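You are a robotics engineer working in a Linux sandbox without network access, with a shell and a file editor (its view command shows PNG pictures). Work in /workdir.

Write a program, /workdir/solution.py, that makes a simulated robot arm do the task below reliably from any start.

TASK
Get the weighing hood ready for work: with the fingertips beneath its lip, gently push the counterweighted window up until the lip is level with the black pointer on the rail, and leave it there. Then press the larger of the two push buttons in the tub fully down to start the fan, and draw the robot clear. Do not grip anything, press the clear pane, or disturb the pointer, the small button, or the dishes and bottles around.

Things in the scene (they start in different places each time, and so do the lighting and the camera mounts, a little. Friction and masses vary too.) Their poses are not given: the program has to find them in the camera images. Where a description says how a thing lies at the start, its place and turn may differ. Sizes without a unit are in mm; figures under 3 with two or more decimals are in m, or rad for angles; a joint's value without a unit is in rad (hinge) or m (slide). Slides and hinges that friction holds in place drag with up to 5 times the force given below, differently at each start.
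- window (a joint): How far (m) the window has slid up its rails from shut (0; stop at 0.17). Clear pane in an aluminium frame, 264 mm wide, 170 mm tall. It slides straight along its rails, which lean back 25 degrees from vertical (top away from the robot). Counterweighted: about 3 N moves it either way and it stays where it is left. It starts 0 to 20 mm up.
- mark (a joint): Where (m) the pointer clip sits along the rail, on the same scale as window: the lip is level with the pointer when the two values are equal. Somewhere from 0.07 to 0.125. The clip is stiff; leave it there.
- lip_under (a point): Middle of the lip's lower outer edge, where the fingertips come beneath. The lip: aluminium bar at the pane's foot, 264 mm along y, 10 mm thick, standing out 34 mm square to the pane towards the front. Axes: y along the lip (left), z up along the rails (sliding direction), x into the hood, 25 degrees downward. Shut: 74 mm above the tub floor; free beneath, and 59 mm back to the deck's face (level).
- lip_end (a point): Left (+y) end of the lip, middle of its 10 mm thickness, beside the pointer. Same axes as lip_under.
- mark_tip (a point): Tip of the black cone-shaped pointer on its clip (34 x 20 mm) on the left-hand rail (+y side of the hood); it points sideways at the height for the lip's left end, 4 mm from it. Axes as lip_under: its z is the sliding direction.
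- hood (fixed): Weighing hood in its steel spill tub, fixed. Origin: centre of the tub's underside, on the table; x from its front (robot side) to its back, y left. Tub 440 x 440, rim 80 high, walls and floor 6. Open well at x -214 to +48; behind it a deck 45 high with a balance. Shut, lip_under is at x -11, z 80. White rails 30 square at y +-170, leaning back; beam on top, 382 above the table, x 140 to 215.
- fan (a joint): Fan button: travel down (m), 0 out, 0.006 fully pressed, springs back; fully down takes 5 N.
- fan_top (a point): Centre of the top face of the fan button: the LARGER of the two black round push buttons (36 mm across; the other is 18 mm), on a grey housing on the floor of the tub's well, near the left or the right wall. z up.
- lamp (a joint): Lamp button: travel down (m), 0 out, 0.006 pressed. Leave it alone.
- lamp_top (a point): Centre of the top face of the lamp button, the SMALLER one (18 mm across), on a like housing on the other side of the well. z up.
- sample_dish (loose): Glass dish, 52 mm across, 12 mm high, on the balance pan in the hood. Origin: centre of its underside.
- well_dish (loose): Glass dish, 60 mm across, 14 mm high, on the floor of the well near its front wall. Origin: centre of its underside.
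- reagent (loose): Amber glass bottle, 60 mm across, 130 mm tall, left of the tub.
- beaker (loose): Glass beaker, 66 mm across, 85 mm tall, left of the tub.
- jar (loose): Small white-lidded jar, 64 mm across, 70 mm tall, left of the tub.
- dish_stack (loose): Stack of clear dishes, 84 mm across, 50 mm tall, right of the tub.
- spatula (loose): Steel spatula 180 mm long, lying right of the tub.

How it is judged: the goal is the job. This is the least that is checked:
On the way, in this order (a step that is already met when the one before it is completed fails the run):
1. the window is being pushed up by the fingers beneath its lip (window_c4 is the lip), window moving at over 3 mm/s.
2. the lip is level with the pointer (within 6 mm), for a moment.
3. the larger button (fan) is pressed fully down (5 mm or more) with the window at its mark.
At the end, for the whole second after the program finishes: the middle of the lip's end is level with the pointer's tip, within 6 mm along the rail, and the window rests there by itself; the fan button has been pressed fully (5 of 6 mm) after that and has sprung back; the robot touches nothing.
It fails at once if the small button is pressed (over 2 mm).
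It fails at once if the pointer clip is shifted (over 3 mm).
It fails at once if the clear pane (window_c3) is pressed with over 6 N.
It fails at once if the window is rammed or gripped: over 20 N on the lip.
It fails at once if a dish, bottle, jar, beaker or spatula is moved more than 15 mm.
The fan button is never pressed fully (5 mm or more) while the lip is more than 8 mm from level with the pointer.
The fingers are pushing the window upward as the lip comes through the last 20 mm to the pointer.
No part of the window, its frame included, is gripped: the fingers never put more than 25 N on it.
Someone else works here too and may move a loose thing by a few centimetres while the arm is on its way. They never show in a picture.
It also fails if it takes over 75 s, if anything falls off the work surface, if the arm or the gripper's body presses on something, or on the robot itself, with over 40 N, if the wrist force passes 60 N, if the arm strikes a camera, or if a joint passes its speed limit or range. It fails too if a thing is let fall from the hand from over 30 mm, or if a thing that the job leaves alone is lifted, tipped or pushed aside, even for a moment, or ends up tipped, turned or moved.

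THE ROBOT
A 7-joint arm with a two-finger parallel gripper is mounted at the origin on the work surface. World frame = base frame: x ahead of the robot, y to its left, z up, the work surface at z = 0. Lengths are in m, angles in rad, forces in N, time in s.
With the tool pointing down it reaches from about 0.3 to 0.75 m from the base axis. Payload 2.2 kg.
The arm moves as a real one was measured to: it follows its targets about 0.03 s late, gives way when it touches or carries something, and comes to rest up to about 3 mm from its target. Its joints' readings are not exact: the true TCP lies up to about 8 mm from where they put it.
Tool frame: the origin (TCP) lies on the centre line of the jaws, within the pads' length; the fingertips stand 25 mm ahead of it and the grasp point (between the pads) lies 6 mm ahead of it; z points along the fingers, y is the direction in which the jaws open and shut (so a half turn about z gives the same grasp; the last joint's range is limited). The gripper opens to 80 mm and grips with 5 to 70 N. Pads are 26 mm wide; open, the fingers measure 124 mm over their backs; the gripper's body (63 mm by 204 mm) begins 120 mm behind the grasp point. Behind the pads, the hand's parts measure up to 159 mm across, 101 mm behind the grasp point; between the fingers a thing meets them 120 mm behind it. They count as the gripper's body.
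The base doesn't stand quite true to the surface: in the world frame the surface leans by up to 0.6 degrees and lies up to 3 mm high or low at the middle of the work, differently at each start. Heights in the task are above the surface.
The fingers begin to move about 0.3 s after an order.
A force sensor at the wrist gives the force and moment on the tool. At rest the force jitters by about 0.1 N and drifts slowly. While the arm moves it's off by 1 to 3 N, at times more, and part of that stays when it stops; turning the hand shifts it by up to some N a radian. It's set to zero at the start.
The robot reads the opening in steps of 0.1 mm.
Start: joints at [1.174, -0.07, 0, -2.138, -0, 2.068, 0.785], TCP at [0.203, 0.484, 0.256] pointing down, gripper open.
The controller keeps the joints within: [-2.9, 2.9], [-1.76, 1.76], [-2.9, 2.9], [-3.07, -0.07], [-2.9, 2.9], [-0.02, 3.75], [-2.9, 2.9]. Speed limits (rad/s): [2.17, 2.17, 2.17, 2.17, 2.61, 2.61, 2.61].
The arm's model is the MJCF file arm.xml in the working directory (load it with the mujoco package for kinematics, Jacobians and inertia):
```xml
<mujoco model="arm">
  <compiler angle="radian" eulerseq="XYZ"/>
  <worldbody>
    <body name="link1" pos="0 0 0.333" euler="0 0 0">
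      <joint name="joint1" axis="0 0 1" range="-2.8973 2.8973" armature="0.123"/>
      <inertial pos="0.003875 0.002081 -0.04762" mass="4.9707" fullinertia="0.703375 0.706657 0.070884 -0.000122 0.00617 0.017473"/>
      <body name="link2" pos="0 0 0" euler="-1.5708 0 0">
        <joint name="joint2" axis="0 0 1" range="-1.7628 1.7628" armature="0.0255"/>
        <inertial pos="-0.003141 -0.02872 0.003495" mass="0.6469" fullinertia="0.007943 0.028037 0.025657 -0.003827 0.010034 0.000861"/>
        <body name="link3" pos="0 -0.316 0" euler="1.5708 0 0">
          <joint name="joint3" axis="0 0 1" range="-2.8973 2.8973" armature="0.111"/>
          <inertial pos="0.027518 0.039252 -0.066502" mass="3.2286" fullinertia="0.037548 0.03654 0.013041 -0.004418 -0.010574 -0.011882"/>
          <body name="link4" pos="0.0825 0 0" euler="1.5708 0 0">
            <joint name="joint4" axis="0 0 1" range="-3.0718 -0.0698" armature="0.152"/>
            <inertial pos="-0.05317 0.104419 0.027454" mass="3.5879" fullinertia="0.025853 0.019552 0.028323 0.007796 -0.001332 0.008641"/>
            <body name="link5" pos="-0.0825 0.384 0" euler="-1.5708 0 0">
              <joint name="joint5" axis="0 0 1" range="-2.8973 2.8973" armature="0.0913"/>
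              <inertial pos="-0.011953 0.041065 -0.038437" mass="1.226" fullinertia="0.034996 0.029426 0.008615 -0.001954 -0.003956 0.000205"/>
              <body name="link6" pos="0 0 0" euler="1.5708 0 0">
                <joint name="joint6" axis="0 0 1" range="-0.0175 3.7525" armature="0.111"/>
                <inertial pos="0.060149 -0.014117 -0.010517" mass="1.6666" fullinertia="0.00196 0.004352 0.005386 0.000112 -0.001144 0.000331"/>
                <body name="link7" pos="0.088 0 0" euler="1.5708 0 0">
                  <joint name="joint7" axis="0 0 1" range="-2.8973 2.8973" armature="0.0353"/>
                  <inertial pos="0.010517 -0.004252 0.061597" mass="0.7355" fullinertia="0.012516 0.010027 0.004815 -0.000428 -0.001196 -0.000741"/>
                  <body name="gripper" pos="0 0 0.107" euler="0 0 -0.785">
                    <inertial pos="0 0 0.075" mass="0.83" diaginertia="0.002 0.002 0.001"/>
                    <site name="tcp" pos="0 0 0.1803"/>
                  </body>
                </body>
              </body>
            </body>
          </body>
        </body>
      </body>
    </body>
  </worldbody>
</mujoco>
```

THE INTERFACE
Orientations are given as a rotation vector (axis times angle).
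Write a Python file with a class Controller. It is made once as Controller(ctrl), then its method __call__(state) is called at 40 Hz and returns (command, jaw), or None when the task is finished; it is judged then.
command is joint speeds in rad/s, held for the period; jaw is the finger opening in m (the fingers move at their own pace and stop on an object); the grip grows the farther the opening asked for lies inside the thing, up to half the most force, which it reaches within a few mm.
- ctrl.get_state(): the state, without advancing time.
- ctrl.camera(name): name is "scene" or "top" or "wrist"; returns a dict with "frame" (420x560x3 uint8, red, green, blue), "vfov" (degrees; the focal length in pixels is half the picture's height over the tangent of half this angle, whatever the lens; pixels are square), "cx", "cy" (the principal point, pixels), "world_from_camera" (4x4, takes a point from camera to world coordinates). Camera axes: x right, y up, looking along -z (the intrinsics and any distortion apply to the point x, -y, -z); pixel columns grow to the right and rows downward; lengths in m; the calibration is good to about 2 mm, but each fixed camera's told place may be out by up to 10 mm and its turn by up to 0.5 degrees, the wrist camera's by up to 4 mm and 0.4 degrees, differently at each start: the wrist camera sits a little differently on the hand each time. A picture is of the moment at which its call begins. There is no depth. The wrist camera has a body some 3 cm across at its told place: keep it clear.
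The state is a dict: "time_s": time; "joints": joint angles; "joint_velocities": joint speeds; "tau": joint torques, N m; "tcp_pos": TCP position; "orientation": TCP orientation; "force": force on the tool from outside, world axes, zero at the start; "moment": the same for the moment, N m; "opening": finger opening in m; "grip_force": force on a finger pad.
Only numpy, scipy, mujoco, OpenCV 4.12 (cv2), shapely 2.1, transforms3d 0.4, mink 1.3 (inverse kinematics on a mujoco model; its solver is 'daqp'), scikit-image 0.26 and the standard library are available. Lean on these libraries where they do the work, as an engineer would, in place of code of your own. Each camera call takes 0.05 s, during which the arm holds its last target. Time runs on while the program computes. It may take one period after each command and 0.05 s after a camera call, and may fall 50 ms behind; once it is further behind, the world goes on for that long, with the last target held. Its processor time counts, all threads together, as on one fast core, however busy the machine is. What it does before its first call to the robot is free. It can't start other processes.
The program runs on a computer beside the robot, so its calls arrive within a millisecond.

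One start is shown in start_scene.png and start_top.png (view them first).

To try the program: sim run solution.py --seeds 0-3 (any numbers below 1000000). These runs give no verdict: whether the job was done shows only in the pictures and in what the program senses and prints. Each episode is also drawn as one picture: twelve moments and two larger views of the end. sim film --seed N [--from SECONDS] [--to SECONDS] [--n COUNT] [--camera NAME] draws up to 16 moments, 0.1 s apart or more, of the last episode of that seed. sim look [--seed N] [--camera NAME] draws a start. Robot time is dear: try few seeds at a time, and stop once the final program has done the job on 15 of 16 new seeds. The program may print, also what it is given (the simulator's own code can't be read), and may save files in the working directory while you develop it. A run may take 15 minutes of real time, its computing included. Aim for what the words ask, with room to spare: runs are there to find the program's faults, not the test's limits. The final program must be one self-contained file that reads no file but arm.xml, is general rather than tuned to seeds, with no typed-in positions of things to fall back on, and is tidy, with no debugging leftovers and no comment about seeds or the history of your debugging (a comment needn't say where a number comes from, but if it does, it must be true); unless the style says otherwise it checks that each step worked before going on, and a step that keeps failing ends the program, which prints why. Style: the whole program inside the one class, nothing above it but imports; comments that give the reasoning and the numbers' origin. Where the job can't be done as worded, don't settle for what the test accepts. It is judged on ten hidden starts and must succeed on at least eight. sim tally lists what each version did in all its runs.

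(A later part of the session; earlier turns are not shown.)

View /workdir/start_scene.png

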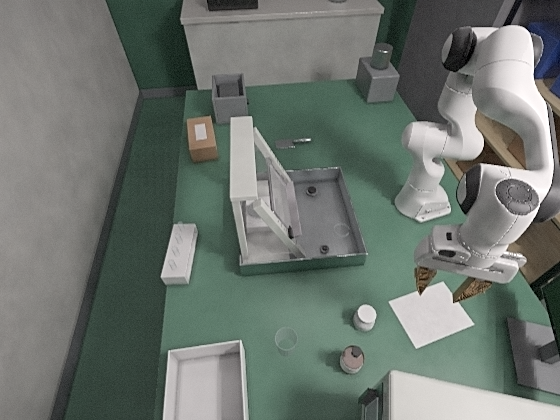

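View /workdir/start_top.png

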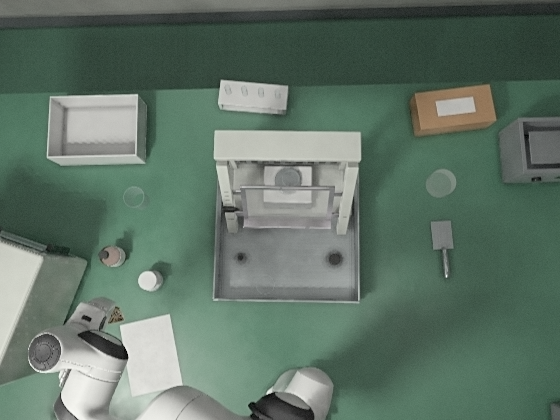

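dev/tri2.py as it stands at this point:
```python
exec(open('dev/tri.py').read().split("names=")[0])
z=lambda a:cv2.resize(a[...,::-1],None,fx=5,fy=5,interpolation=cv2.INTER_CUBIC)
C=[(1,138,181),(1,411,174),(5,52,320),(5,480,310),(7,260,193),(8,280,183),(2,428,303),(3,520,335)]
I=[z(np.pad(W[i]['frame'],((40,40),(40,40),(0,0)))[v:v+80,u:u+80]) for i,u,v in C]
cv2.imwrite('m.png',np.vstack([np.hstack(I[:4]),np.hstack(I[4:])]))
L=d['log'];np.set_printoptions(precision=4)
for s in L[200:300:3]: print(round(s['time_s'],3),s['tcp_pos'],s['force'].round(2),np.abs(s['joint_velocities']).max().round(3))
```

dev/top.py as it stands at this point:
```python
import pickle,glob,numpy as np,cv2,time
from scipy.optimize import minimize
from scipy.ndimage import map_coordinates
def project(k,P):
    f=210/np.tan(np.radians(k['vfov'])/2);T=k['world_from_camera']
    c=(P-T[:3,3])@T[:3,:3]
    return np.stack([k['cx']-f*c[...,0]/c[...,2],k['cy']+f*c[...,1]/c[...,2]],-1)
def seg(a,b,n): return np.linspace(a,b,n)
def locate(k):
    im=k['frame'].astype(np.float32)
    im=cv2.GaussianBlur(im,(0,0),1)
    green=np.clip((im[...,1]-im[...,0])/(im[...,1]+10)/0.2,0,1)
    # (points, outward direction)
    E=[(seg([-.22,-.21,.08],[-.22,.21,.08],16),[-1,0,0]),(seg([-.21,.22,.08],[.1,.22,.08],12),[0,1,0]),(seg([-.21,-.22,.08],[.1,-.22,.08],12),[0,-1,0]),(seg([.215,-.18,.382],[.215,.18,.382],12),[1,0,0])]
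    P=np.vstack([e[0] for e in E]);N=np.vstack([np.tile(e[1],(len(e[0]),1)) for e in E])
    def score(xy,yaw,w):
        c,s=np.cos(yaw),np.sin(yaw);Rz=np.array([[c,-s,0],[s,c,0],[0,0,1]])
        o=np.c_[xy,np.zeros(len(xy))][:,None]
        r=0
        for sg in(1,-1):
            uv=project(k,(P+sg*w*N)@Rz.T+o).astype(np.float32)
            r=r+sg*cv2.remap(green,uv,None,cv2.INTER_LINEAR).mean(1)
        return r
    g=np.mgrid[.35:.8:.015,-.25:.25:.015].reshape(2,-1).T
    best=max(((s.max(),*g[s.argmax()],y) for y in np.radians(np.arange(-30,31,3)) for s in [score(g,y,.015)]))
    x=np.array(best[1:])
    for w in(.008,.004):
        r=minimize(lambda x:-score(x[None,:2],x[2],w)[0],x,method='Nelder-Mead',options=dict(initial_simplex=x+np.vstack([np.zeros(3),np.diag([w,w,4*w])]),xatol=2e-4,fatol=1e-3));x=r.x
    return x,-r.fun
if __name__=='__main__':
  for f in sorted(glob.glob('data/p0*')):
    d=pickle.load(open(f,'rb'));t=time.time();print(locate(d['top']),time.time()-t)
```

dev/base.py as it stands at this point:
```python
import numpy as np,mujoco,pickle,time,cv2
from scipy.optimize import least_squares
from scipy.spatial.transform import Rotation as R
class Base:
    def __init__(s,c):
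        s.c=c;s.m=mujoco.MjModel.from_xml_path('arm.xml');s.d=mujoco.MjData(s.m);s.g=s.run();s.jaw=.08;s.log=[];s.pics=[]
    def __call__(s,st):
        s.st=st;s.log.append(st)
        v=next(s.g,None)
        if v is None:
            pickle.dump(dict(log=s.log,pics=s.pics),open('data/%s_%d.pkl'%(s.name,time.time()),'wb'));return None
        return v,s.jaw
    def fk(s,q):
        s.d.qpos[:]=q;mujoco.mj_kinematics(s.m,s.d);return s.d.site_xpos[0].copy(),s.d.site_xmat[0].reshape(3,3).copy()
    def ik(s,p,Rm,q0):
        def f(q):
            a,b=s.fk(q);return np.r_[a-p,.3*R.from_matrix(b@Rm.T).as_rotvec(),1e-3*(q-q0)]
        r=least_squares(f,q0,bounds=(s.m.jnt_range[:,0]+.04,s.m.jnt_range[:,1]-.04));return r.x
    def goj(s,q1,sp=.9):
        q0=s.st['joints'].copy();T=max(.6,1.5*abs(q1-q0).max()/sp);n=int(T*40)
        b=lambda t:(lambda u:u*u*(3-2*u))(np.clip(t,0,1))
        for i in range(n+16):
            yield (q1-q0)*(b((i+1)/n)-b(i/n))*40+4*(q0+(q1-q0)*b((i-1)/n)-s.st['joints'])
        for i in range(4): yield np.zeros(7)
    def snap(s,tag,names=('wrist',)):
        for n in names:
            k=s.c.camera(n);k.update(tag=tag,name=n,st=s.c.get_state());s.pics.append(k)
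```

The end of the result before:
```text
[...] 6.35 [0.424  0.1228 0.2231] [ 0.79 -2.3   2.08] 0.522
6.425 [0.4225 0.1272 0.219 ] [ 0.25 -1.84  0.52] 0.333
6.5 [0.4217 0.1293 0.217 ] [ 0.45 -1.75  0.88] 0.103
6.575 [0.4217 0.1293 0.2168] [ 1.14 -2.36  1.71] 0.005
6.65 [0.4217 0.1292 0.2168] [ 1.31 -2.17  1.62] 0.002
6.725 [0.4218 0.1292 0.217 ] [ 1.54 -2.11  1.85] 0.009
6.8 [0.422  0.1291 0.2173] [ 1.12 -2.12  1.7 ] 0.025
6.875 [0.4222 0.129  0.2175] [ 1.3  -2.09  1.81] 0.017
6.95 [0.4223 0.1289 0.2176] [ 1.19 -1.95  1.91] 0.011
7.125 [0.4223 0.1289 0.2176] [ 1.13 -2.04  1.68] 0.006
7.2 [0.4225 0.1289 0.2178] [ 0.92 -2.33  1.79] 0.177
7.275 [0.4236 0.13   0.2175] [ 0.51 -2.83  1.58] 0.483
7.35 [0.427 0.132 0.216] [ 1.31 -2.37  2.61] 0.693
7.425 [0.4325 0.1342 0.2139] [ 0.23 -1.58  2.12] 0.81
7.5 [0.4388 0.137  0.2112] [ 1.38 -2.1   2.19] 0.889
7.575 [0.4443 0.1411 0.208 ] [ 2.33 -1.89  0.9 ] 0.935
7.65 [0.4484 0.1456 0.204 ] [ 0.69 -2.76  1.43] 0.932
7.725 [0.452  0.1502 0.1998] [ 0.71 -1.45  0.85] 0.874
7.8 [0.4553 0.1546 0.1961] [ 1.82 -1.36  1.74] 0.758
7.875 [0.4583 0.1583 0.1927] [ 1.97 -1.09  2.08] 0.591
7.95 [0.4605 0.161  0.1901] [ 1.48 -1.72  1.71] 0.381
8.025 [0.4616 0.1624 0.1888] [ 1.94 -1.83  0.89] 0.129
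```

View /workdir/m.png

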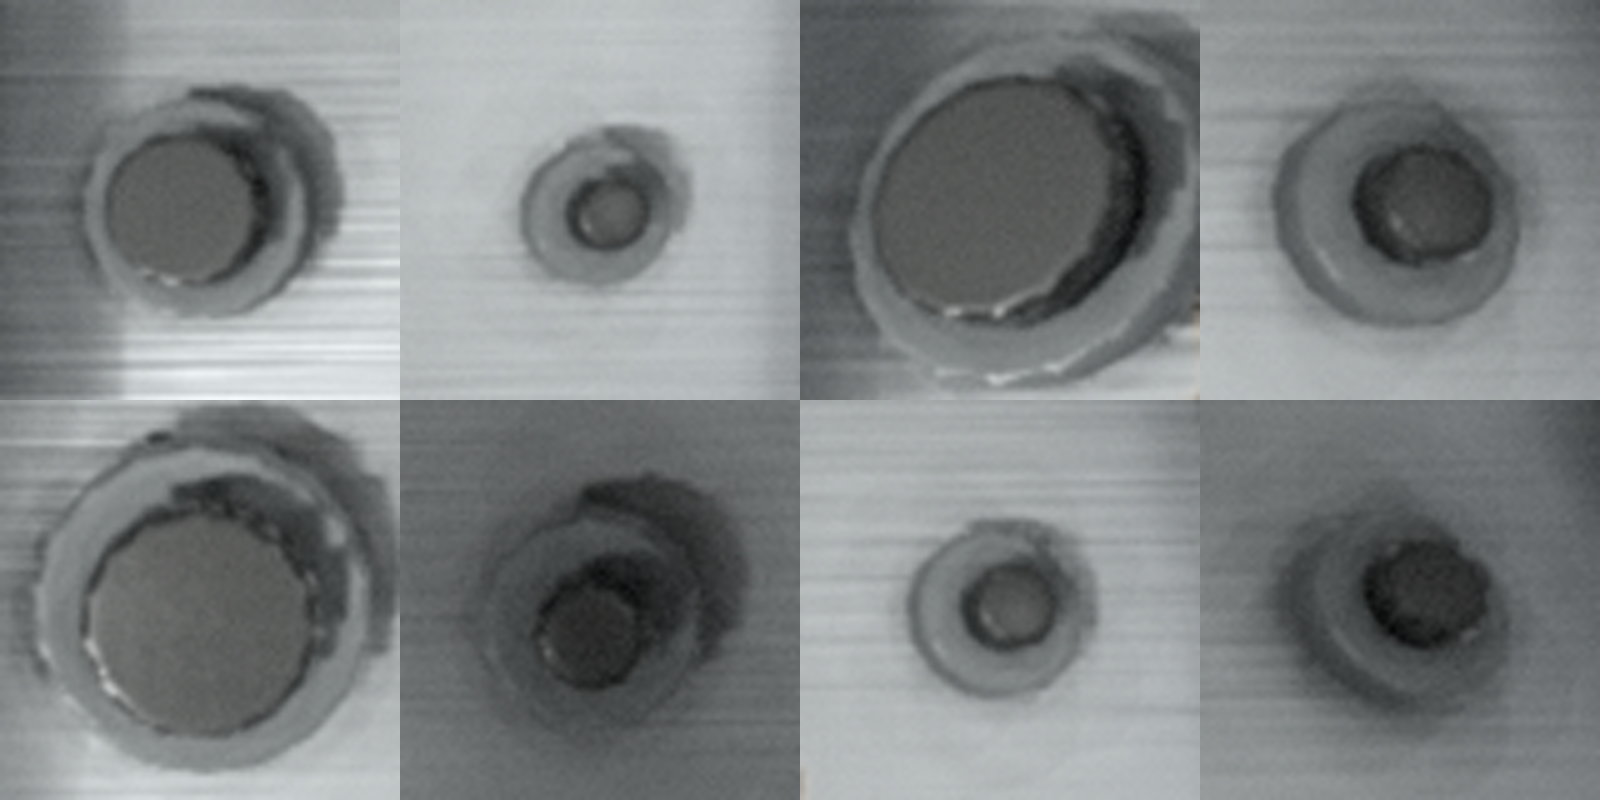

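```bash
cd /workdir; cat > dev/tri3.py <<'E'
exec(open('dev/tri.py').read().split("names=")[0])
C=[(1,138,181),(1,411,174),(5,52,320),(5,480,310),(7,260,193),(8,280,183),(2,428,303),(3,520,335)]
for n,obs,(j,rp) in [('big',{0:(180,209),2:(193,195),4:(200,223)},(4,111)),('bigh',{0:(193,207),2:(220,205),4:(200,208)},(4,160)),('small',{1:(213,212),3:(230,198),5:(187,238),6:(215,202)},(5,52)),('smallh',{1:(200,211),3:(205,210),5:(190,225),6:(202,208)},(5,105))]:
    r=least_squares(lambda p:np.concatenate([project(W[C[i][0]],o+H@p)-(np.array(C[i][1:])-40+(np.array(v)+.5)/5-.5) for i,v in obs.items()]),np.zeros(3))
    T=W[C[j][0]]['world_from_camera'];dep=-((o+H@r.x-T[:3,3])@T[:3,2])
    print(n,r.x*1e3,r.fun,rp/5*dep/416*1e3)
# finger tip
k=W[1];T=np.eye(4);T[:3,:3]=R.from_rotvec(k['st']['orientation']).as_matrix();T[:3,3]=k['st']['tcp_pos']
print(project(k,(T@[.013,0,.025,1])[:3]),project(k,(T@[0,0,.025,1])[:3]))
k=W[0];T=np.eye(4);T[:3,:3]=R.from_rotvec(k['st']['orientation']).as_matrix();T[:3,3]=k['st']['tcp_pos']
print([project(k,(T@[x,y,.025,1])[:3]) for x in(.013,-.013) for y in (.04,-.04)])
cv2.imwrite('m.png',cv2.resize(k['frame'][200:,60:460,::-1],None,fx=4,fy=4,interpolation=cv2.INTER_CUBIC))
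E
python dev/tri3.py
```

View /workdir/m.png

```text
big [-95.  154.3  27. ] [ 1.1 -0.3  0.2 -0.8 -0.9  1.1] 16.331639236159468
bigh [-95.1 155.   17.5] [ 0.9  0.1  0.6 -1.2 -1.2  1.4] 24.249007012114973
small [ -88.5 -158.2   27.8] [-0.1  0.1  0.1 -0.1  0.2  0.2 -0.3 -0.1] 7.590136736645908
smallh [ -88.6 -158.6   18.2] [ 0.3  0.5 -0.2 -0.7  0.4  0.4 -0.4  0.2] 15.795890404940817
[253.4 235.5] [253.9 261.5]
[array([339. , 235.4]), array([168. , 235.5]), array([337.3, 286.7]), array([171.7, 286.7])]
```

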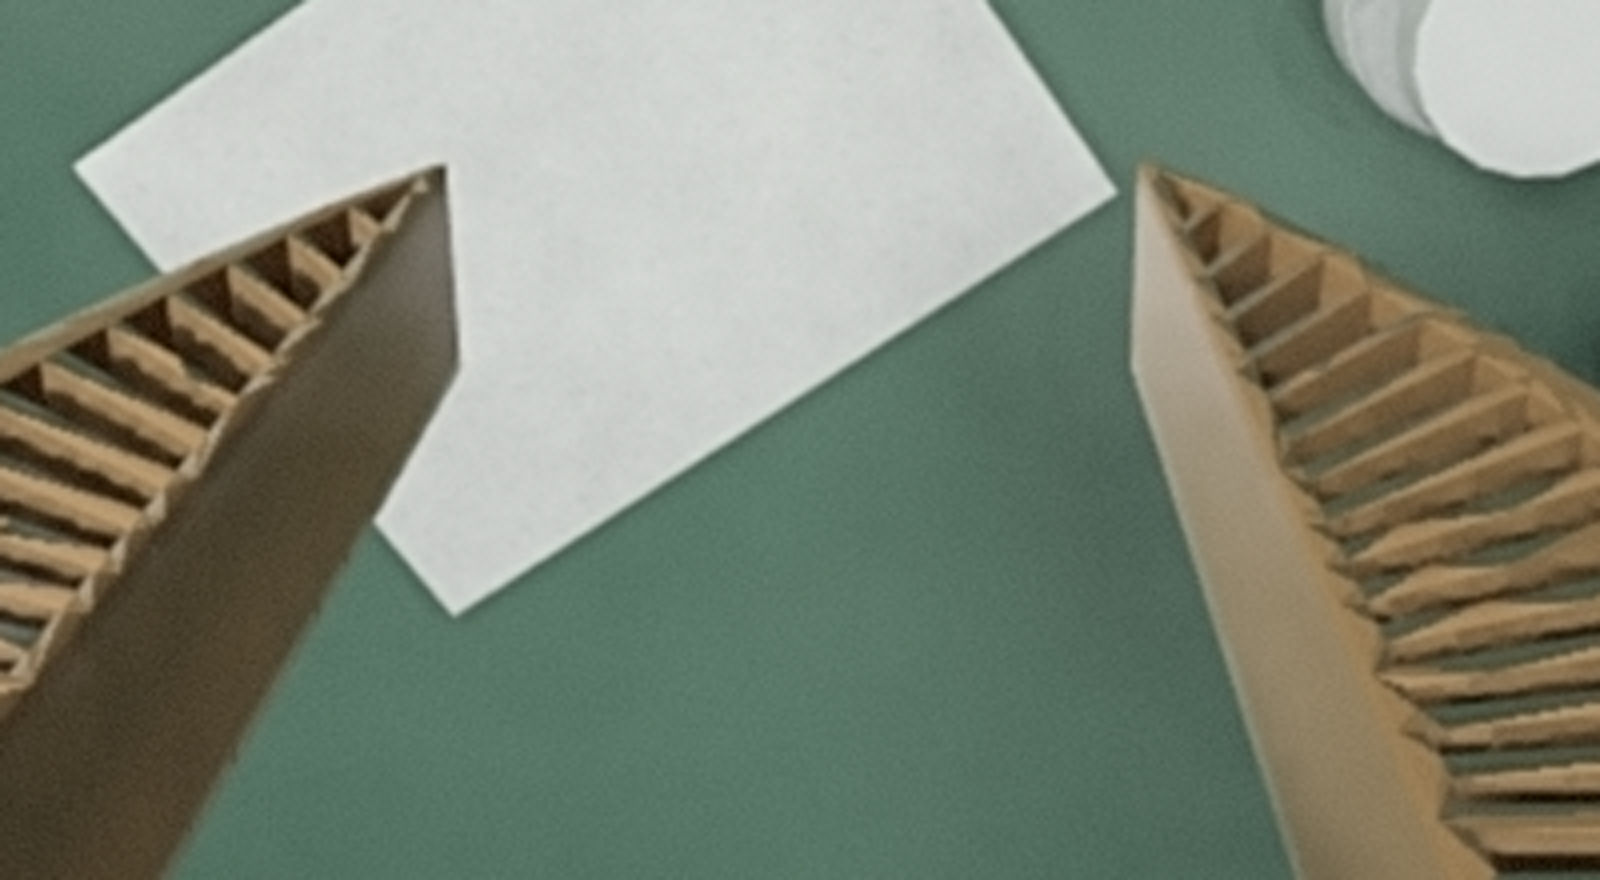

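```bash
cd /workdir; cat > solution.py <<'E'
import cv2
import mink
import mujoco
import numpy as np
from scipy.ndimage import gaussian_filter1d, label
from scipy.optimize import least_squares, minimize
from scipy.spatial.transform import Rotation


class Controller:
    DT = 0.025
    LEAN = np.radians(25)
    LIP_SHUT = np.array([-0.011, 0.0, 0.080])
    RAIL_Y = 0.170
    LIP_THICK = 0.010
    RAIL_X = 0.017
    CLIP_X = 0.011
    LIP_BACK_X = 0.030
    TICKS = 0.035 + 0.020 * np.arange(9)
    BUTTON_Z, HOUSING_Z = 0.028, 0.018
    TIP = 0.025
    PAD = 0.013
    PITCH = np.radians(55)

    class Failure(Exception):
        pass

    def __init__(self, ctrl):
        self.ctrl = ctrl
        model = mujoco.MjModel.from_xml_path("arm.xml")
        self.plan = mink.Configuration(model)
        self.reach = mink.FrameTask("tcp", "site", position_cost=1.0, orientation_cost=0.3)
        self.posture = mink.PostureTask(model, cost=0.01, gain=0.02)
        self.posture.set_target(np.array([0, 0, 0, -2.6, 0, 3.0, 0.785]))
        self.limits = [mink.ConfigurationLimit(model, min_distance_from_limits=0.04),
                       mink.VelocityLimit(model, {f"joint{i}": 1.4 for i in range(1, 8)})]
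        self.steps = self.job()

    def __call__(self, state):
        self.state = state
        try:
            return next(self.steps), 0.0
        except StopIteration:
            print("Done")
        except self.Failure as why:
            print(f"Stopped: {why}")
        return None

    def job(self):
        self.plan.update(self.state["joints"])
        self.due = self.plan.q
        self.aim = home = self.tips()
        self.rails = self.find_hood(self.ctrl.camera("top")) @ self.pose(self.LIP_SHUT, self.LEAN)
        yield from self.raise_window()
        yield from self.start_fan()
        yield from self.move(home)

    def raise_window(self):
        lip, mark = yield from self.read_window(0.010, 0.022)
        offset, short = 0.0, 0.030
        for _ in range(4):
            reached = yield from self.push_lip(lip + offset, mark - short + offset)
            lip, mark = yield from self.read_window(reached - offset, 0.015)
            offset, short = reached - lip, 0.0
            print(f"lip {lip*1e3:.1f} mark {mark*1e3:.1f} offset {offset*1e3:.1f}")
            if lip > mark + 0.004:
                raise self.Failure("past")
            if lip > mark - 0.0025:
                return
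        raise self.Failure("short")

    def read_window(self, expected, slack):
        yield from self.move(self.hand([-0.100, 0, 0.250], self.PITCH))
        yield from self.hold(0.4)
        picture = self.ctrl.camera("wrist")
        self.rails = self.fit_rails(picture, self.rails)
        return self.find_lip(picture, self.rails, expected, slack), self.find_pointer(picture, self.rails)

    def push_lip(self, start, goal):
        wedge = self.PITCH - self.LEAN
        def under(height, depth):
            return (self.rails @ self.pose([0, 0, height], wedge + np.pi / 2) @ self.pose(turn=np.pi)
                    @ self.pose([-self.PAD, 0, depth]))
        def height():
            tips = np.linalg.inv(self.rails) @ self.tips()
            return (self.PAD + tips[:3, 3] @ tips[:3, 0]) / tips[2, 0]
        z = start - 0.014
        yield from self.move(under(z, -0.030))
        yield from self.hold(0.2)
        zero = self.state["force"]
        load = lambda: np.linalg.norm(self.state["force"] - zero)
        if (yield from self.move(under(z, 0.028), speed=0.05, stop=lambda: load() > 5)):
            yield from self.move(under(z, -0.030), speed=0.05)
            raise self.Failure("touch")
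        yield from self.hold(0.3)
        zero = self.state["force"]
        deadline = self.state["time_s"] + 12
        while height() < goal and self.state["time_s"] < deadline:
            pace = 0.010 if z < start + 0.010 else np.clip(2 * (goal - height()), 0.006, 0.025)
            z += pace * np.clip((18.5 - load()) / 2, -1, 1) * self.DT
            yield self.follow(under(z, 0.028))
        reached = height()
        yield from self.move(under(reached - 0.012, 0.028), speed=0.05)
        yield from self.move(under(reached - 0.012, -0.030), speed=0.1)
        return reached

    def start_fan(self):
        yield from self.move(self.hand([-0.150, 0, 0.270], np.radians(85)))
        yield from self.hold(0.4)
        x, y = self.find_fan(self.ctrl.camera("wrist"), self.hood())
        yield from self.move(self.hand([x - 0.020, y, 0.120], np.pi / 2))
        yield from self.hold(0.4)
        x, y, score = self.find_button(self.ctrl.camera("wrist"), self.hood(), 0.018, (x - 0.02, x + 0.02), (y - 0.02, y + 0.02))
        print(x, y, score)
        above = self.hand([x, y, self.BUTTON_Z + 0.015], np.pi / 2)
        yield from self.move(above, speed=0.12)
        yield from self.hold(0.4)
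        zero = self.state["force"]
        for z in np.arange(self.BUTTON_Z + 0.015, self.BUTTON_Z - 0.025, -0.008 * self.DT):
            yield self.follow(self.hand([x, y, z], np.pi / 2))
            if (self.state["force"] - zero)[2] > 12:
                break
        yield from self.hold(0.3)
        yield from self.move(above, speed=0.05)
        yield from self.move(self.hand([x, y, 0.230], np.pi / 2))

    @staticmethod
    def pose(place=(0, 0, 0), tilt=0.0, turn=0.0):
        frame = np.eye(4)
        frame[:3, :3] = Rotation.from_euler("ZY", [turn, tilt]).as_matrix()
        frame[:3, 3] = place
        return frame

    def hood(self):
        return self.rails @ np.linalg.inv(self.pose(self.LIP_SHUT, self.LEAN))

    def hand(self, place, pitch):
        return self.hood() @ self.pose(place, pitch + np.pi / 2) @ self.pose(turn=np.pi)

    def tips(self):
        tcp = self.pose(self.state["tcp_pos"])
        tcp[:3, :3] = Rotation.from_rotvec(self.state["orientation"]).as_matrix()
        return tcp @ self.pose([0, 0, self.TIP])

    def follow(self, aim):
        self.aim = aim
        self.reach.set_target(mink.SE3.from_matrix(aim @ self.pose([0, 0, -self.TIP])))
        speeds = mink.solve_ik(self.plan, [self.reach, self.posture], self.DT, "daqp", limits=self.limits)
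        lag = self.due - self.state["joints"]
        self.due = self.plan.q
        self.plan.integrate_inplace(speeds, self.DT)
        return np.clip(speeds + 4.0 * lag, -1.7, 1.7)

    def hold(self, seconds):
        for _ in range(round(seconds / self.DT)):
            yield self.follow(self.aim)

    def move(self, goal, speed=0.25, stop=lambda: False):
        start = self.aim
        shift = goal[:3, 3] - start[:3, 3]
        turn = Rotation.from_matrix(goal[:3, :3] @ start[:3, :3].T).as_rotvec()
        seconds = max(0.5, 1.5 * np.linalg.norm(shift) / speed, 1.5 * np.linalg.norm(turn) / 0.7)
        for t in np.linspace(0, 1, round(seconds / self.DT) + 1)[1:]:
            share = t * t * (3 - 2 * t)
            aim = self.pose(start[:3, 3] + share * shift)
            aim[:3, :3] = Rotation.from_rotvec(share * turn).as_matrix() @ start[:3, :3]
            yield self.follow(aim)
            if stop():
                return True
        return False

    @staticmethod
    def project(picture, frame, points):
        to_camera = np.linalg.inv(picture["world_from_camera"]) @ frame
        seen = points @ to_camera[:3, :3].T + to_camera[:3, 3]
        focal = picture["frame"].shape[0] / 2 / np.tan(np.radians(picture["vfov"]) / 2)
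        return [picture["cx"], picture["cy"]] + focal * seen[..., :2] / seen[..., 2:] * [-1, 1]

    def sample(self, picture, frame, points, image=None):
        if image is None:
            image = picture["frame"].astype(np.float32).mean(axis=2)
        pixels = self.project(picture, frame, points).astype(np.float32)
        return cv2.remap(image, pixels, None, cv2.INTER_LINEAR, borderMode=cv2.BORDER_REPLICATE)

    @staticmethod
    def grid(x, y, z):
        return np.stack(np.meshgrid(x, y, z, indexing="ij"), axis=-1).squeeze()

    def find_hood(self, picture):
        rgb = cv2.GaussianBlur(picture["frame"].astype(np.float32), (0, 0), 1)
        green = np.clip((rgb[..., 1] - rgb[..., 0]) / (rgb[..., 1] + 10) / 0.2, 0, 1)
        edges = [([-0.22, -0.21, 0.08], [-0.22, 0.21, 0.08], [-1, 0, 0]),
                 ([-0.21, 0.22, 0.08], [0.10, 0.22, 0.08], [0, 1, 0]),
                 ([-0.21, -0.22, 0.08], [0.10, -0.22, 0.08], [0, -1, 0]),
                 ([0.215, -0.18, 0.382], [0.215, 0.18, 0.382], [1, 0, 0])]
        outline = np.vstack([np.linspace(a, b, 12) for a, b, _ in edges])
        outward = np.repeat([normal for *_, normal in edges], 12, axis=0)

        def contrast(places, turn, band):
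            outside, inside = (self.sample(picture, np.eye(4), places[:, None]
                                           + (outline + side * outward) @ self.pose(turn=turn)[:3, :3].T, green)
                               for side in (band, -band))
            return (outside - inside).mean(axis=1)

        places = self.grid(np.arange(0.35, 0.8, 0.015), np.arange(-0.3, 0.3, 0.015), 0).reshape(-1, 3)
        turns = np.radians(np.arange(-30, 31, 3))
        scores = np.array([contrast(places, turn, 0.015) for turn in turns])
        i, j = np.unravel_index(scores.argmax(), scores.shape)
        best = np.r_[places[j, :2], turns[i]]
        fit = minimize(lambda p: -contrast(np.array([[p[0], p[1], 0]]), p[2], 0.008)[0], best, method="Nelder-Mead",
                       options={"initial_simplex": best + np.eye(4, 3) * [0.008, 0.008, 0.03], "xatol": 3e-4})
        print("hood", fit.x, fit.fun)
        return self.pose([*fit.x[:2], 0], turn=fit.x[2])

    def find_ticks(self, picture, rails):
        cell = 0.0005
        plane = self.grid(self.RAIL_X, np.arange(-0.23, 0.23, cell), np.arange(-0.02, 0.25, cell))
        grey = self.sample(picture, rails, plane)
        paint = cv2.morphologyEx(grey, cv2.MORPH_CLOSE, np.ones((1, 11)))
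        ink = cv2.blur(1 - grey / (paint + 1), (1, 3))
        _, _, boxes, centres = cv2.connectedComponentsWithStats((ink > 0.18).astype(np.uint8))
        thick, long = boxes[:, 2] * cell, boxes[:, 3] * cell
        points = plane[0, 0] + cell * np.c_[np.zeros(len(boxes)), centres[:, ::-1]]
        brightness = paint[tuple(centres[:, ::-1].round().astype(int).T)]
        keep = (thick < 0.004) & (long > 0.009) & (long < 0.026) & (brightness > 0.75 * np.percentile(paint, 90))
        return points[keep], long[keep] > 0.0175

    def fit_rails(self, picture, rails):
        scale = self.grid(self.RAIL_X, [-self.RAIL_Y, self.RAIL_Y], self.TICKS).reshape(-1, 3)
        major = np.tile(np.arange(len(self.TICKS)) % 4 == 0, 2)
        points, long = self.find_ticks(picture, rails)
        if not len(points):
            raise self.Failure("no ticks")
        pixels = self.project(picture, rails, points)
        gaps = points[:, None] - scale
        alike = long[:, None] == major
        shifts = gaps[alike & (np.linalg.norm(gaps, axis=2) < 0.045)]
        best = None
        def moved(p):
            change = self.pose(p[:3])
            change[:3, :3] = Rotation.from_rotvec(p[3:]).as_matrix()
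            return rails @ change
        for shift in shifts:
            # same rail within 6mm
            near = alike & (np.abs(gaps - shift)[..., 2] < 0.007) & (np.abs(gaps - shift)[..., 1] < 0.02)
            if best is None or near.sum() > best.sum():
                best = near
        p = np.zeros(6)
        for _ in range(2):
            i, j = np.nonzero(best)
            p = least_squares(lambda p: np.r_[(self.project(picture, moved(p), scale[j]) - pixels[i]).ravel(),
                                              0.3 * p / [0.02, 0.02, 0.02, 0.02, 0.01, 0.02]], p, loss="soft_l1", f_scale=0.5).x
            miss = np.linalg.norm(pixels[:, None] - self.project(picture, moved(p), scale), axis=2)
            best = miss < 2
        print("ticks", len(points), best.sum(), miss[best].mean().round(2), (p * 1e3).round(1))
        return moved(p)

    def find_pointer(self, picture, rails):
        z = np.arange(0.05, 0.155, 0.00025)
        strip = self.sample(picture, rails, self.grid(self.CLIP_X, self.RAIL_Y + np.linspace(-0.011, 0.005, 9), z))
        profile = gaussian_filter1d(np.median(strip, axis=0), 2)
        dark = profile < (np.percentile(profile, 70) + np.percentile(profile, 10)) / 2
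        dark = cv2.morphologyEx(dark.astype(np.uint8)[None], cv2.MORPH_CLOSE, np.ones((1, 13)))[0]
        runs, _ = label(dark)
        clip = z[runs == np.bincount(runs[runs > 0]).argmax()]
        print("clip", np.ptp(clip))
        return clip.mean() - self.LIP_THICK / 2

    def find_lip(self, picture, rails, expected, slack):
        z = expected + np.arange(-slack, slack, 0.00025)
        y = np.linspace(-0.11, 0.11, 60)
        def line(x, dz):
            return self.sample(picture, rails, self.grid(x, y, z + dz)).mean(axis=0)
        ridge = line(0, 0.0095) - np.maximum(line(0, 0.007), line(0, 0.0125))
        return z[ridge.argmax()]

    def find_button(self, picture, hood, radius, xs, ys):
        cell = 0.001
        pad = 0.035
        x, y = (np.arange(a - pad, b + pad, cell) for a, b in (xs, ys))
        score = 0
        for z, r in ((self.BUTTON_Z, radius), (self.HOUSING_Z, radius + 0.0075)):
            grey = cv2.GaussianBlur(np.log(self.sample(picture, hood, self.grid(x, y, z)) + 10), (0, 0), 1)
            slope = np.gradient(grey)
            size = np.hypot(*slope) + 0.02
            dx, dy = np.mgrid[-30:31, -30:31] * cell
            ring = np.exp(-0.5 * ((np.hypot(dx, dy) - r) / 0.001) ** 2)
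            ring /= ring.sum()
            angle = 2 * np.arctan2(dy, dx)
            a, b = slope[0] / size, slope[1] / size
            score = score + cv2.filter2D(a * a - b * b, -1, ring * np.cos(angle)) + cv2.filter2D(2 * a * b, -1, ring * np.sin(angle))
        score = score[35:-35, 35:-35]
        i, j = np.unravel_index(score.argmax(), score.shape)
        return x[35 + i], y[35 + j], score[i, j]

    def find_fan(self, picture, hood):
        found = [[self.find_button(picture, hood, r, (-0.18, -0.03), ys) for r in (0.018, 0.009)]
                 for ys in ((0.09, 0.195), (-0.195, -0.09))]
        print(np.round(found, 3).tolist())
        left = found[0][0][2] + found[1][1][2] > found[0][1][2] + found[1][0][2]
        return found[0 if left else 1][0][:2]
E
cat > dev/off.py <<'E'
import sys;sys.path.insert(0,'/workdir')
import pickle,glob,numpy as np,time
from solution import Controller
np.set_printoptions(precision=4,suppress=True,linewidth=150)
d=pickle.load(open(sorted(glob.glob('data/p1*'))[0],'rb'))
W=[k for k in d['pics'] if k['name']=='wrist']
c=Controller(None);t=time.time()
r0=c.find_hood(d['pics'][0])@c.pose(c.LIP_SHUT,c.LEAN);print(time.time()-t)
for i in (2,3,4):
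    t=time.time();r=c.fit_rails(W[i],r0);print(c.find_pointer(W[i],r),c.find_lip(W[i],r,.01,.022),time.time()-t)
c.rails=c.fit_rails(W[2],r0);print(c.hood())
t=time.time();print(c.find_fan(W[1],c.hood()),time.time()-t)
for r in(.018,.009):print(c.find_button(W[7],c.hood(),r,(-.12,-.07),(.13,.18)),c.find_button(W[8],c.hood(),r,(-.12,-.07),(-.18,-.13)))
E
python dev/off.py
cat > dev/kin.py <<'E'
import sys;sys.path.insert(0,'/workdir')
import numpy as np,mujoco,itertools,io,contextlib
from solution import Controller
from scipy.spatial.transform import Rotation as R
np.set_printoptions(precision=2,suppress=True,linewidth=170)
m=mujoco.MjModel.from_xml_path('arm.xml');d=mujoco.MjData(m)
class F(Controller):
    def camera(s,n): return None
    def find_hood(s,p): return s.pose([s.h[0],s.h[1],0],turn=np.radians(s.h[2]))
    def fit_rails(s,p,r): return r
    def find_lip(s,p,r,e,sl): s.n+=1; return 0 if s.n==1 else e
    def find_pointer(s,p,r): return .125
    def find_fan(s,p,h): return -.09,s.side*.16
    def find_button(s,*a): return -.09,s.side*.16,1
for h in itertools.product((.49,.52,.56,.61),(-.07,0.0,.07),(-14,0,14)):
    c=F(None);c.ctrl=c;c.h=h;c.n=0;c.side=np.random.choice([-1,1]);q=np.array([1.174,-.07,0,-2.138,0,2.068,.785]);t=0;Q=[];V=[];E=[]
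    with contextlib.redirect_stdout(io.StringIO()):
      while 1:
        d.qpos[:]=q;mujoco.mj_kinematics(m,d)
        st=dict(time_s=t,joints=q.copy(),tcp_pos=d.site_xpos[0].copy(),orientation=R.from_matrix(d.site_xmat[0].reshape(3,3)).as_rotvec(),force=np.zeros(3),opening=0)
        o=c(st)
        if o is None:break
        T=c.plan.get_transform_frame_to_world('tcp','site').as_matrix()@c.pose([0,0,.025])
        E.append([np.linalg.norm(T[:3,3]-c.aim[:3,3])*1e3,np.degrees(R.from_matrix(T[:3,:3]@c.aim[:3,:3].T).magnitude())])
        q=q+(V[-1] if V else 0)*.025;t+=.025;Q.append(q);V.append(o[0])
    print(h,round(t),np.min(Q,0),np.max(Q,0),np.abs(V).max().round(2),np.max(E,0))
E
python dev/kin.py
```

```text
hood [ 0.5257  0.048  -0.1952] -0.7420854568481445
0.504608154296875
ticks 16 14 0.21 [-4.6 -1.5 -2.1  4.8 14.8  8.2]
clip 0.024000000000000035
0.11475000000000005 0.010250000000000021 1.972343921661377
ticks 9 6 0.12 [-5.5 -3.2 -2.1  9.   3.8  0.9]
clip 0.024500000000000036
0.11350000000000006 0.011750000000000023 0.25077223777770996
ticks 7 5 0.18 [-5.8 -4.  -0.1  7.2  3.   0.9]
clip 0.024250000000000035
0.11362500000000006 0.011500000000000022 0.17516231536865234
ticks 16 14 0.21 [-4.6 -1.5 -2.1  4.8 14.8  8.2]
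[[ 0.982   0.1887  0.013   0.5194]
 [-0.1885  0.982  -0.0105  0.0484]
 [-0.0147  0.0078  0.9999 -0.0002]
 [ 0.      0.      0.      1.    ]]
[[[-0.087, 0.151, 0.947], [-0.087, 0.16, 0.517]], [[-0.083, -0.154, 0.637], [-0.084, -0.156, 1.003]]]
(np.float64(-0.08699999999999988), np.float64(0.15100000000000008)) 0.23768091201782227
(np.float64(-0.08399999999999994), np.float64(0.15100000000000005), np.float32(0.9155214)) (np.float64(-0.07699999999999993), np.float64(-0.16099999999999995), np.float32(0.5831143))
(np.float64(-0.09399999999999994), np.float64(0.14900000000000005), np.float32(0.45793217)) (np.float64(-0.07899999999999993), np.float64(-0.16099999999999995), np.float32(0.80937845))
(0.49, -0.07, -14) 42 [-0.98 -1.23 -1.72 -3.03 -2.21  1.96  0.35] [ 1.3   0.09  0.84 -2.14  0.95  3.37  2.58] 1.4 [8.25 1.68]
(0.49, -0.07, 0) 41 [-0.03 -1.37 -1.79 -3.03 -2.21  1.96  0.58] [ 1.18  0.07  0.56 -2.14  0.15  3.37  1.98] 1.4 [6.91 1.57]
(0.49, -0.07, 14) 43 [-0.41 -1.26 -1.95 -3.03 -0.61  1.99 -0.08] [ 1.59  0.27  0.56 -2.14  0.17  3.55  0.79] 1.4 [3.48 0.65]
(0.49, 0.0, -14) 42 [-1.06 -1.19 -1.68 -3.03 -2.15  1.96  0.67] [ 1.52  0.02  1.13 -2.14  0.74  3.33  2.86] 1.4 [7.44 2.15]
(0.49, 0.0, 0) 40 [-0.35 -1.33 -1.74 -3.03 -2.24  1.96  0.75] [ 1.37  0.12  0.56 -2.14  0.14  3.38  2.53] 1.4 [11.79  2.42]
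(0.49, 0.0, 14) 42 [-0.29 -1.27 -1.82 -3.03 -2.16  1.96  0.13] [ 1.28  0.21  0.56 -2.14  0.17  3.33  1.77] 1.4 [7.64 1.9 ]
(0.49, 0.07, -14) 41 [-1.57 -1.   -0.08 -3.03 -0.92  1.99  0.75] [ 1.17 -0.02  1.91 -2.14  0.18  3.55  2.22] 1.4 [13.87  1.98]
(0.49, 0.07, 0) 40 [-0.8  -1.21 -1.71 -3.03 -2.2   1.96  0.45] [ 1.61  0.18  0.97 -2.14  0.89  3.36  2.8 ] 1.4 [6.98 1.61]
(0.49, 0.07, 14) 41 [-0.18 -1.23 -1.78 -3.03 -2.22  1.97  0.29] [ 1.48  0.16  0.56 -2.14  0.16  3.37  2.06] 1.4 [8.2  1.67]
(0.52, -0.07, -14) 41 [-1.45 -1.   -2.57 -3.03 -0.69  2.07 -2.08] [ 2.86  0.25  1.47 -2.03  2.86  3.71  1.49] 1.4 [80.15 24.12]
(0.52, -0.07, 0) 42 [-0.96 -1.05 -2.86 -3.03 -2.68  2.07  0.67] [ 2.85  0.57  0.55 -2.02  0.05  3.71  2.86] 1.4 [92.1  27.65]
(0.52, -0.07, 14) 43 [-0.41 -1.04 -2.   -3.01 -0.18  2.02 -0.19] [ 1.7   0.33  0.56 -2.12  0.33  3.52  0.79] 1.4 [13.32  1.41]
(0.52, 0.0, -14) 42 [-1.94 -0.92 -0.16 -3.03 -0.4   2.01  0.68] [ 1.17  0.08  2.01 -2.14  0.18  3.64  1.65] 1.4 [13.98  2.41]
(0.52, 0.0, 0) 40 [-0.72 -0.98 -0.41 -3.03 -0.93  2.01  0.69] [ 1.17  0.24  0.68 -2.14  0.12  3.7   1.47] 1.4 [8.7  2.76]
(0.52, 0.0, 14) 42 [-0.3  -0.99 -2.01 -3.03 -0.22  2.02 -0.08] [ 1.95  0.27  0.57 -2.14  0.4   3.64  0.79] 1.4 [12.76  2.2 ]
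(0.52, 0.07, -14) 41 [-1.7  -0.87 -0.08 -2.97 -0.41  2.02  0.75] [ 1.17  0.05  2.   -2.14  0.18  3.52  1.83] 1.4 [14.19  1.55]
(0.52, 0.07, 0) 41 [-2.57 -0.9  -0.49 -3.03 -0.48  2.07 -2.29] [ 1.17  0.48  2.86 -2.07  2.86  3.71  1.38] 1.4 [85.44 23.17]
(0.52, 0.07, 14) 40 [-1.03 -0.92 -2.86 -3.03 -2.48  2.07  0.19] [ 2.61  0.58  0.92 -2.14  0.55  3.71  2.86] 1.4 [90.79 27.65]
(0.56, -0.07, -14) 41 [-0.92 -0.86 -2.27 -2.95 -0.14  1.78 -0.06] [ 2.29  1.05  0.9  -2.14  1.4   3.62  1.24] 1.4 [16.51  2.09]
(0.56, -0.07, 0) 41 [-2.52 -0.9  -0.91 -2.97 -1.42  1.76  0.52] [ 1.17  1.06  2.26 -2.14  0.13  3.63  1.64] 1.4 [15.68  1.88]
(0.56, -0.07, 14) 43 [-0.41 -0.9  -2.09 -2.95 -0.23  2.04 -0.55] [ 1.86  0.4   0.57 -1.99  0.84  3.48  0.79] 1.4 [21.34  2.21]
(0.56, 0.0, -14) 42 [-2.07 -0.78 -0.14 -2.92 -0.47  2.03  0.69] [ 1.17  0.16  2.09 -2.14  0.34  3.58  1.71] 1.4 [22.35  3.08]
(0.56, 0.0, 0) 42 [-0.24 -0.83 -0.21 -2.96 -0.05  2.04  0.42] [ 1.17  0.28  0.56 -2.14  0.16  3.63  0.85] 1.14 [0.11 0.01]
(0.56, 0.0, 14) 42 [-0.3  -0.85 -2.09 -2.94 -0.34  2.05 -0.13] [ 2.07  0.35  0.57 -2.08  0.47  3.58  0.79] 1.4 [21.65  2.92]
(0.56, 0.07, -14) 41 [-1.86 -0.73 -0.08 -2.86 -1.    2.04  0.75] [ 1.17  0.13  2.09 -2.14  0.23  3.48  2.25] 1.4 [21.5  2.4]
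(0.56, 0.07, 0) 40 [-0.68 -0.75 -2.26 -2.94 -0.09  1.76 -0.07] [ 2.52  1.06  0.93 -2.14  1.42  3.63  1.28] 1.4 [15.68  2.01]
(0.56, 0.07, 14) 40 [-2.29 -0.77 -0.91 -2.94 -1.4   1.78  0.49] [ 1.17  1.05  2.27 -2.14  0.11  3.62  1.63] 1.4 [16.51  1.98]
(0.61, -0.07, -14) 41 [-1.   -0.72 -0.73 -2.85 -2.11  2.04  0.75] [ 1.17  0.41  0.76 -1.97  0.09  3.23  2.81] 1.4 [21.16  5.73]
(0.61, -0.07, 0) 43 [-1.44 -0.75 -0.86 -2.87 -0.7   2.04 -0.2 ] [ 1.17  0.41  1.4  -1.98  1.08  3.54  1.22] 1.4 [24.7  5.4]
(0.61, -0.07, 14) 43 [-0.39 -0.76 -2.24 -2.86 -0.6   2.   -0.8 ] [ 2.07  0.51  0.57 -1.81  1.21  3.41  0.79] 1.4 [35.68  3.01]
(0.61, 0.0, -14) 41 [-1.31 -0.64 -0.38 -2.8  -2.    2.03  0.75] [ 1.17  0.45  1.23 -1.91  0.07  3.15  2.85] 1.4 [31.57  4.64]
(0.61, 0.0, 0) 42 [-0.24 -0.69 -0.17 -2.85 -0.05  2.06  0.45] [ 1.17  0.35  0.57 -2.07  0.15  3.54  0.82] 1.1 [0.09 0.01]
(0.61, 0.0, 14) 41 [ 0.14 -0.7  -2.29 -2.84 -0.69  2.07 -0.81] [ 2.29  0.26  0.57 -2.14  1.39  3.51  0.91] 1.4 [33.29  4.52]
(0.61, 0.07, -14) 41 [-2.07 -0.66  0.   -2.73 -1.36  2.    0.75] [ 1.17  0.51  2.24 -1.81  0.6   3.41  2.47] 1.4 [34.89  3.35]
(0.61, 0.07, 0) 41 [-0.75 -0.61 -0.52 -2.8  -2.12  2.07  0.59] [ 1.17  0.41  0.74 -2.13  0.14  3.25  2.82] 1.4 [21.17  5.82]
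(0.61, 0.07, 14) 40 [-0.53 -0.63 -0.8  -2.81 -0.08  2.07 -1.23] [ 1.17  0.39  0.73 -2.14  2.11  3.23  0.99] 1.4 [23.07  5.81]
```

```bash
cd /workdir; python - <<'E'
s=open('solution.py').read()
def rep(a,b):
    global s
    assert s.count(a)==1,a
    s=s.replace(a,b)
def between(a,b,new):
    global s
    i=s.index(a);j=s.index(b,i);s=s[:i]+new+s[j:]
rep("cost=0.01, gain=0.02)","cost=[0, 0, 1, 0, 1, 0, 0])")
rep("np.array([0, 0, 0, -2.6, 0, 3.0, 0.785])","np.zeros(7)")
rep("self.aim = home = self.tips()","tips = self.tips()\n        self.aim = home = np.r_[tips[:3, 3], np.pi / 2, np.arctan2(tips[1, 0], tips[0, 0])]")
rep("self.hand([-0.100, 0, 0.250], self.PITCH))","self.hand([-0.005, 0.015, 0.135], np.radians(60), [0, 0, -0.170]))")
between("        wedge = self","        def height","""        def under(height, depth):
            return self.hand(self.LIP_SHUT + height * self.pose(tilt=self.LEAN)[:3, 2], self.PITCH, [-self.PAD, 0, depth])
""")
between("    def hand(","    def tips",'''    def hand(self, point, pitch, offset=(0, 0, 0)):
        hood = self.hood()
        aim = np.r_[(hood @ [*point, 1])[:3], pitch, np.arctan2(-hood[0, 1], hood[1, 1])]
        aim[:3] += self.aimed(aim)[:3, :3] @ offset
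        return aim

    def aimed(self, aim):
        x, y, z, pitch, turn = aim
        along = self.pose(tilt=pitch, turn=np.arctan2(y, x))[:3, 0]
        up = np.cross(along, [-np.sin(turn), np.cos(turn), 0])
        up /= np.linalg.norm(up)
        frame = self.pose([x, y, z])
        frame[:3, :3] = np.c_[up, np.cross(along, up), along]
        return frame

''')
rep("from_matrix(aim @ self","from_matrix(self.aimed(aim) @ self")
between("        shift = goal[:3","            if stop()","""        change = goal - start
        seconds = max(0.5, 1.5 * np.linalg.norm(change[:3]) / speed, 1.5 * np.abs(change[3:]).max() / 0.8)
        for t in np.linspace(0, 1, round(seconds / self.DT) + 1)[1:]:
            yield self.follow(start + t * t * (3 - 2 * t) * change)
""")
open('solution.py','w').write(s)
k=open('dev/kin.py').read().replace("c.aim[:3,3]","c.aimed(c.aim)[:3,3]").replace("c.aim[:3,:3]","c.aimed(c.aim)[:3,:3]").replace("(-14,0,14)","(-14,14)")
open('dev/kin.py','w').write(k)
E
python dev/kin.py
```

```text
(0.49, -0.07, -14) 41 [-0.15 -1.03 -0.   -3.03 -0.    1.98  0.79] [ 1.17  0.19  0.   -2.14  0.    3.71  1.29] 1.35 [12.96  2.06]
(0.49, -0.07, 14) 41 [-0.3  -1.06 -0.   -3.03 -0.    2.    0.24] [ 1.17  0.19  0.   -2.14  0.    3.71  0.85] 1.39 [13.13  2.17]
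(0.49, 0.0, -14) 40 [-0.01 -1.   -0.   -3.03 -0.    1.98  0.79] [ 1.17  0.21  0.   -2.14  0.    3.71  1.44] 1.35 [15.37  2.44]
(0.49, 0.0, 14) 40 [-0.1  -1.03 -0.   -3.03 -0.    1.98  0.44] [ 1.17  0.18  0.   -2.14  0.    3.71  0.91] 1.39 [16.28  2.67]
(0.49, 0.07, -14) 40 [ 0.12 -0.94 -0.   -3.03 -0.    2.    0.79] [ 1.17  0.27  0.   -2.14  0.    3.71  1.57] 1.35 [11.5  1.8]
(0.49, 0.07, 14) 41 [-0.26 -0.98 -0.   -3.03 -0.    1.98  0.28] [ 1.17  0.19  0.   -2.14  0.    3.71  0.83] 1.36 [13.38  2.16]
(0.52, -0.07, -14) 42 [-0.49 -0.92 -0.   -3.01 -0.    1.99  0.54] [ 1.17  0.24  0.   -2.14  0.    3.69  0.94] 1.3 [0.11 0.  ]
(0.52, -0.07, 14) 43 [-0.51 -0.95 -0.   -3.01 -0.    2.03  0.03] [ 1.17  0.33  0.   -2.12  0.    3.68  0.79] 1.31 [0.11 0.  ]
(0.52, 0.0, -14) 40 [-0.01 -0.88 -0.   -3.02 -0.    2.02  0.79] [ 1.17  0.27  0.   -2.14  0.    3.7   1.41] 1.31 [0.11 0.  ]
(0.52, 0.0, 14) 40 [-0.1  -0.91 -0.   -3.03 -0.    2.02  0.45] [ 1.17  0.23  0.   -2.14  0.    3.7   0.88] 1.33 [0.12 0.  ]
(0.52, 0.07, -14) 40 [ 0.11 -0.82 -0.   -3.   -0.    2.04  0.79] [ 1.17  0.33  0.   -2.12  0.    3.68  1.54] 1.3 [0.11 0.  ]
(0.52, 0.07, 14) 39 [ 0.09 -0.85 -0.   -3.01 -0.    2.02  0.63] [ 1.17  0.24  0.   -2.14  0.    3.69  1.03] 1.31 [0.11 0.  ]
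(0.56, -0.07, -14) 42 [-0.45 -0.8  -0.   -2.89 -0.    2.02  0.57] [ 1.17  0.29  0.   -2.14  0.    3.62  0.95] 1.14 [0.1 0. ]
(0.56, -0.07, 14) 41 [-0.25 -0.82 -0.   -2.89 -0.    2.07  0.29] [ 1.17  0.29  0.   -2.14  0.    3.62  0.81] 1.15 [0.1 0. ]
(0.56, 0.0, -14) 42 [-0.3  -0.75 -0.   -2.9  -0.    2.04  0.71] [ 1.17  0.29  0.   -2.14  0.    3.63  1.12] 1.15 [0.1 0. ]
(0.56, 0.0, 14) 42 [-0.35 -0.77 -0.   -2.9  -0.    2.06  0.19] [ 1.17  0.35  0.   -2.08  0.    3.63  0.79] 1.16 [0.1 0. ]
(0.56, 0.07, -14) 40 [ 0.11 -0.69 -0.   -2.88 -0.    2.04  0.79] [ 1.17  0.4   0.   -1.99  0.    3.62  1.5 ] 1.15 [0.1 0. ]
(0.56, 0.07, 14) 41 [-0.22 -0.71 -0.   -2.89 -0.    2.06  0.32] [ 1.17  0.31  0.   -2.14  0.    3.62  0.8 ] 1.14 [0.1 0. ]
(0.61, -0.07, -14) 41 [-0.12 -0.67 -0.   -2.73 -0.    2.04  0.79] [ 1.17  0.41  0.   -1.97  0.    3.54  1.23] 1.08 [0.08 0.  ]
(0.61, -0.07, 14) 41 [-0.22 -0.69 -0.   -2.74 -0.    2.07  0.32] [ 1.17  0.36  0.   -2.14  0.    3.53  0.79] 1.06 [0.08 0.  ]
(0.61, 0.0, -14) 41 [-0.01 -0.62 -0.   -2.74 -0.    2.03  0.79] [ 1.17  0.45  0.   -1.91  0.    3.54  1.35] 1.08 [0.08 0.  ]
(0.61, 0.0, 14) 41 [-0.08 -0.64 -0.   -2.75 -0.    2.07  0.46] [ 1.17  0.35  0.   -2.14  0.    3.54  0.81] 1.07 [0.08 0.  ]
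(0.61, 0.07, -14) 41 [-0.13 -0.56 -0.   -2.72 -0.    2.07  0.79] [ 1.17  0.36  0.   -2.14  0.    3.53  1.25] 1.08 [0.09 0.  ]
(0.61, 0.07, 14) 42 [-0.2  -0.58 -0.   -2.74 -0.    2.04  0.34] [ 1.17  0.41  0.   -1.97  0.    3.54  0.79] 1.07 [0.08 0.  ]
```

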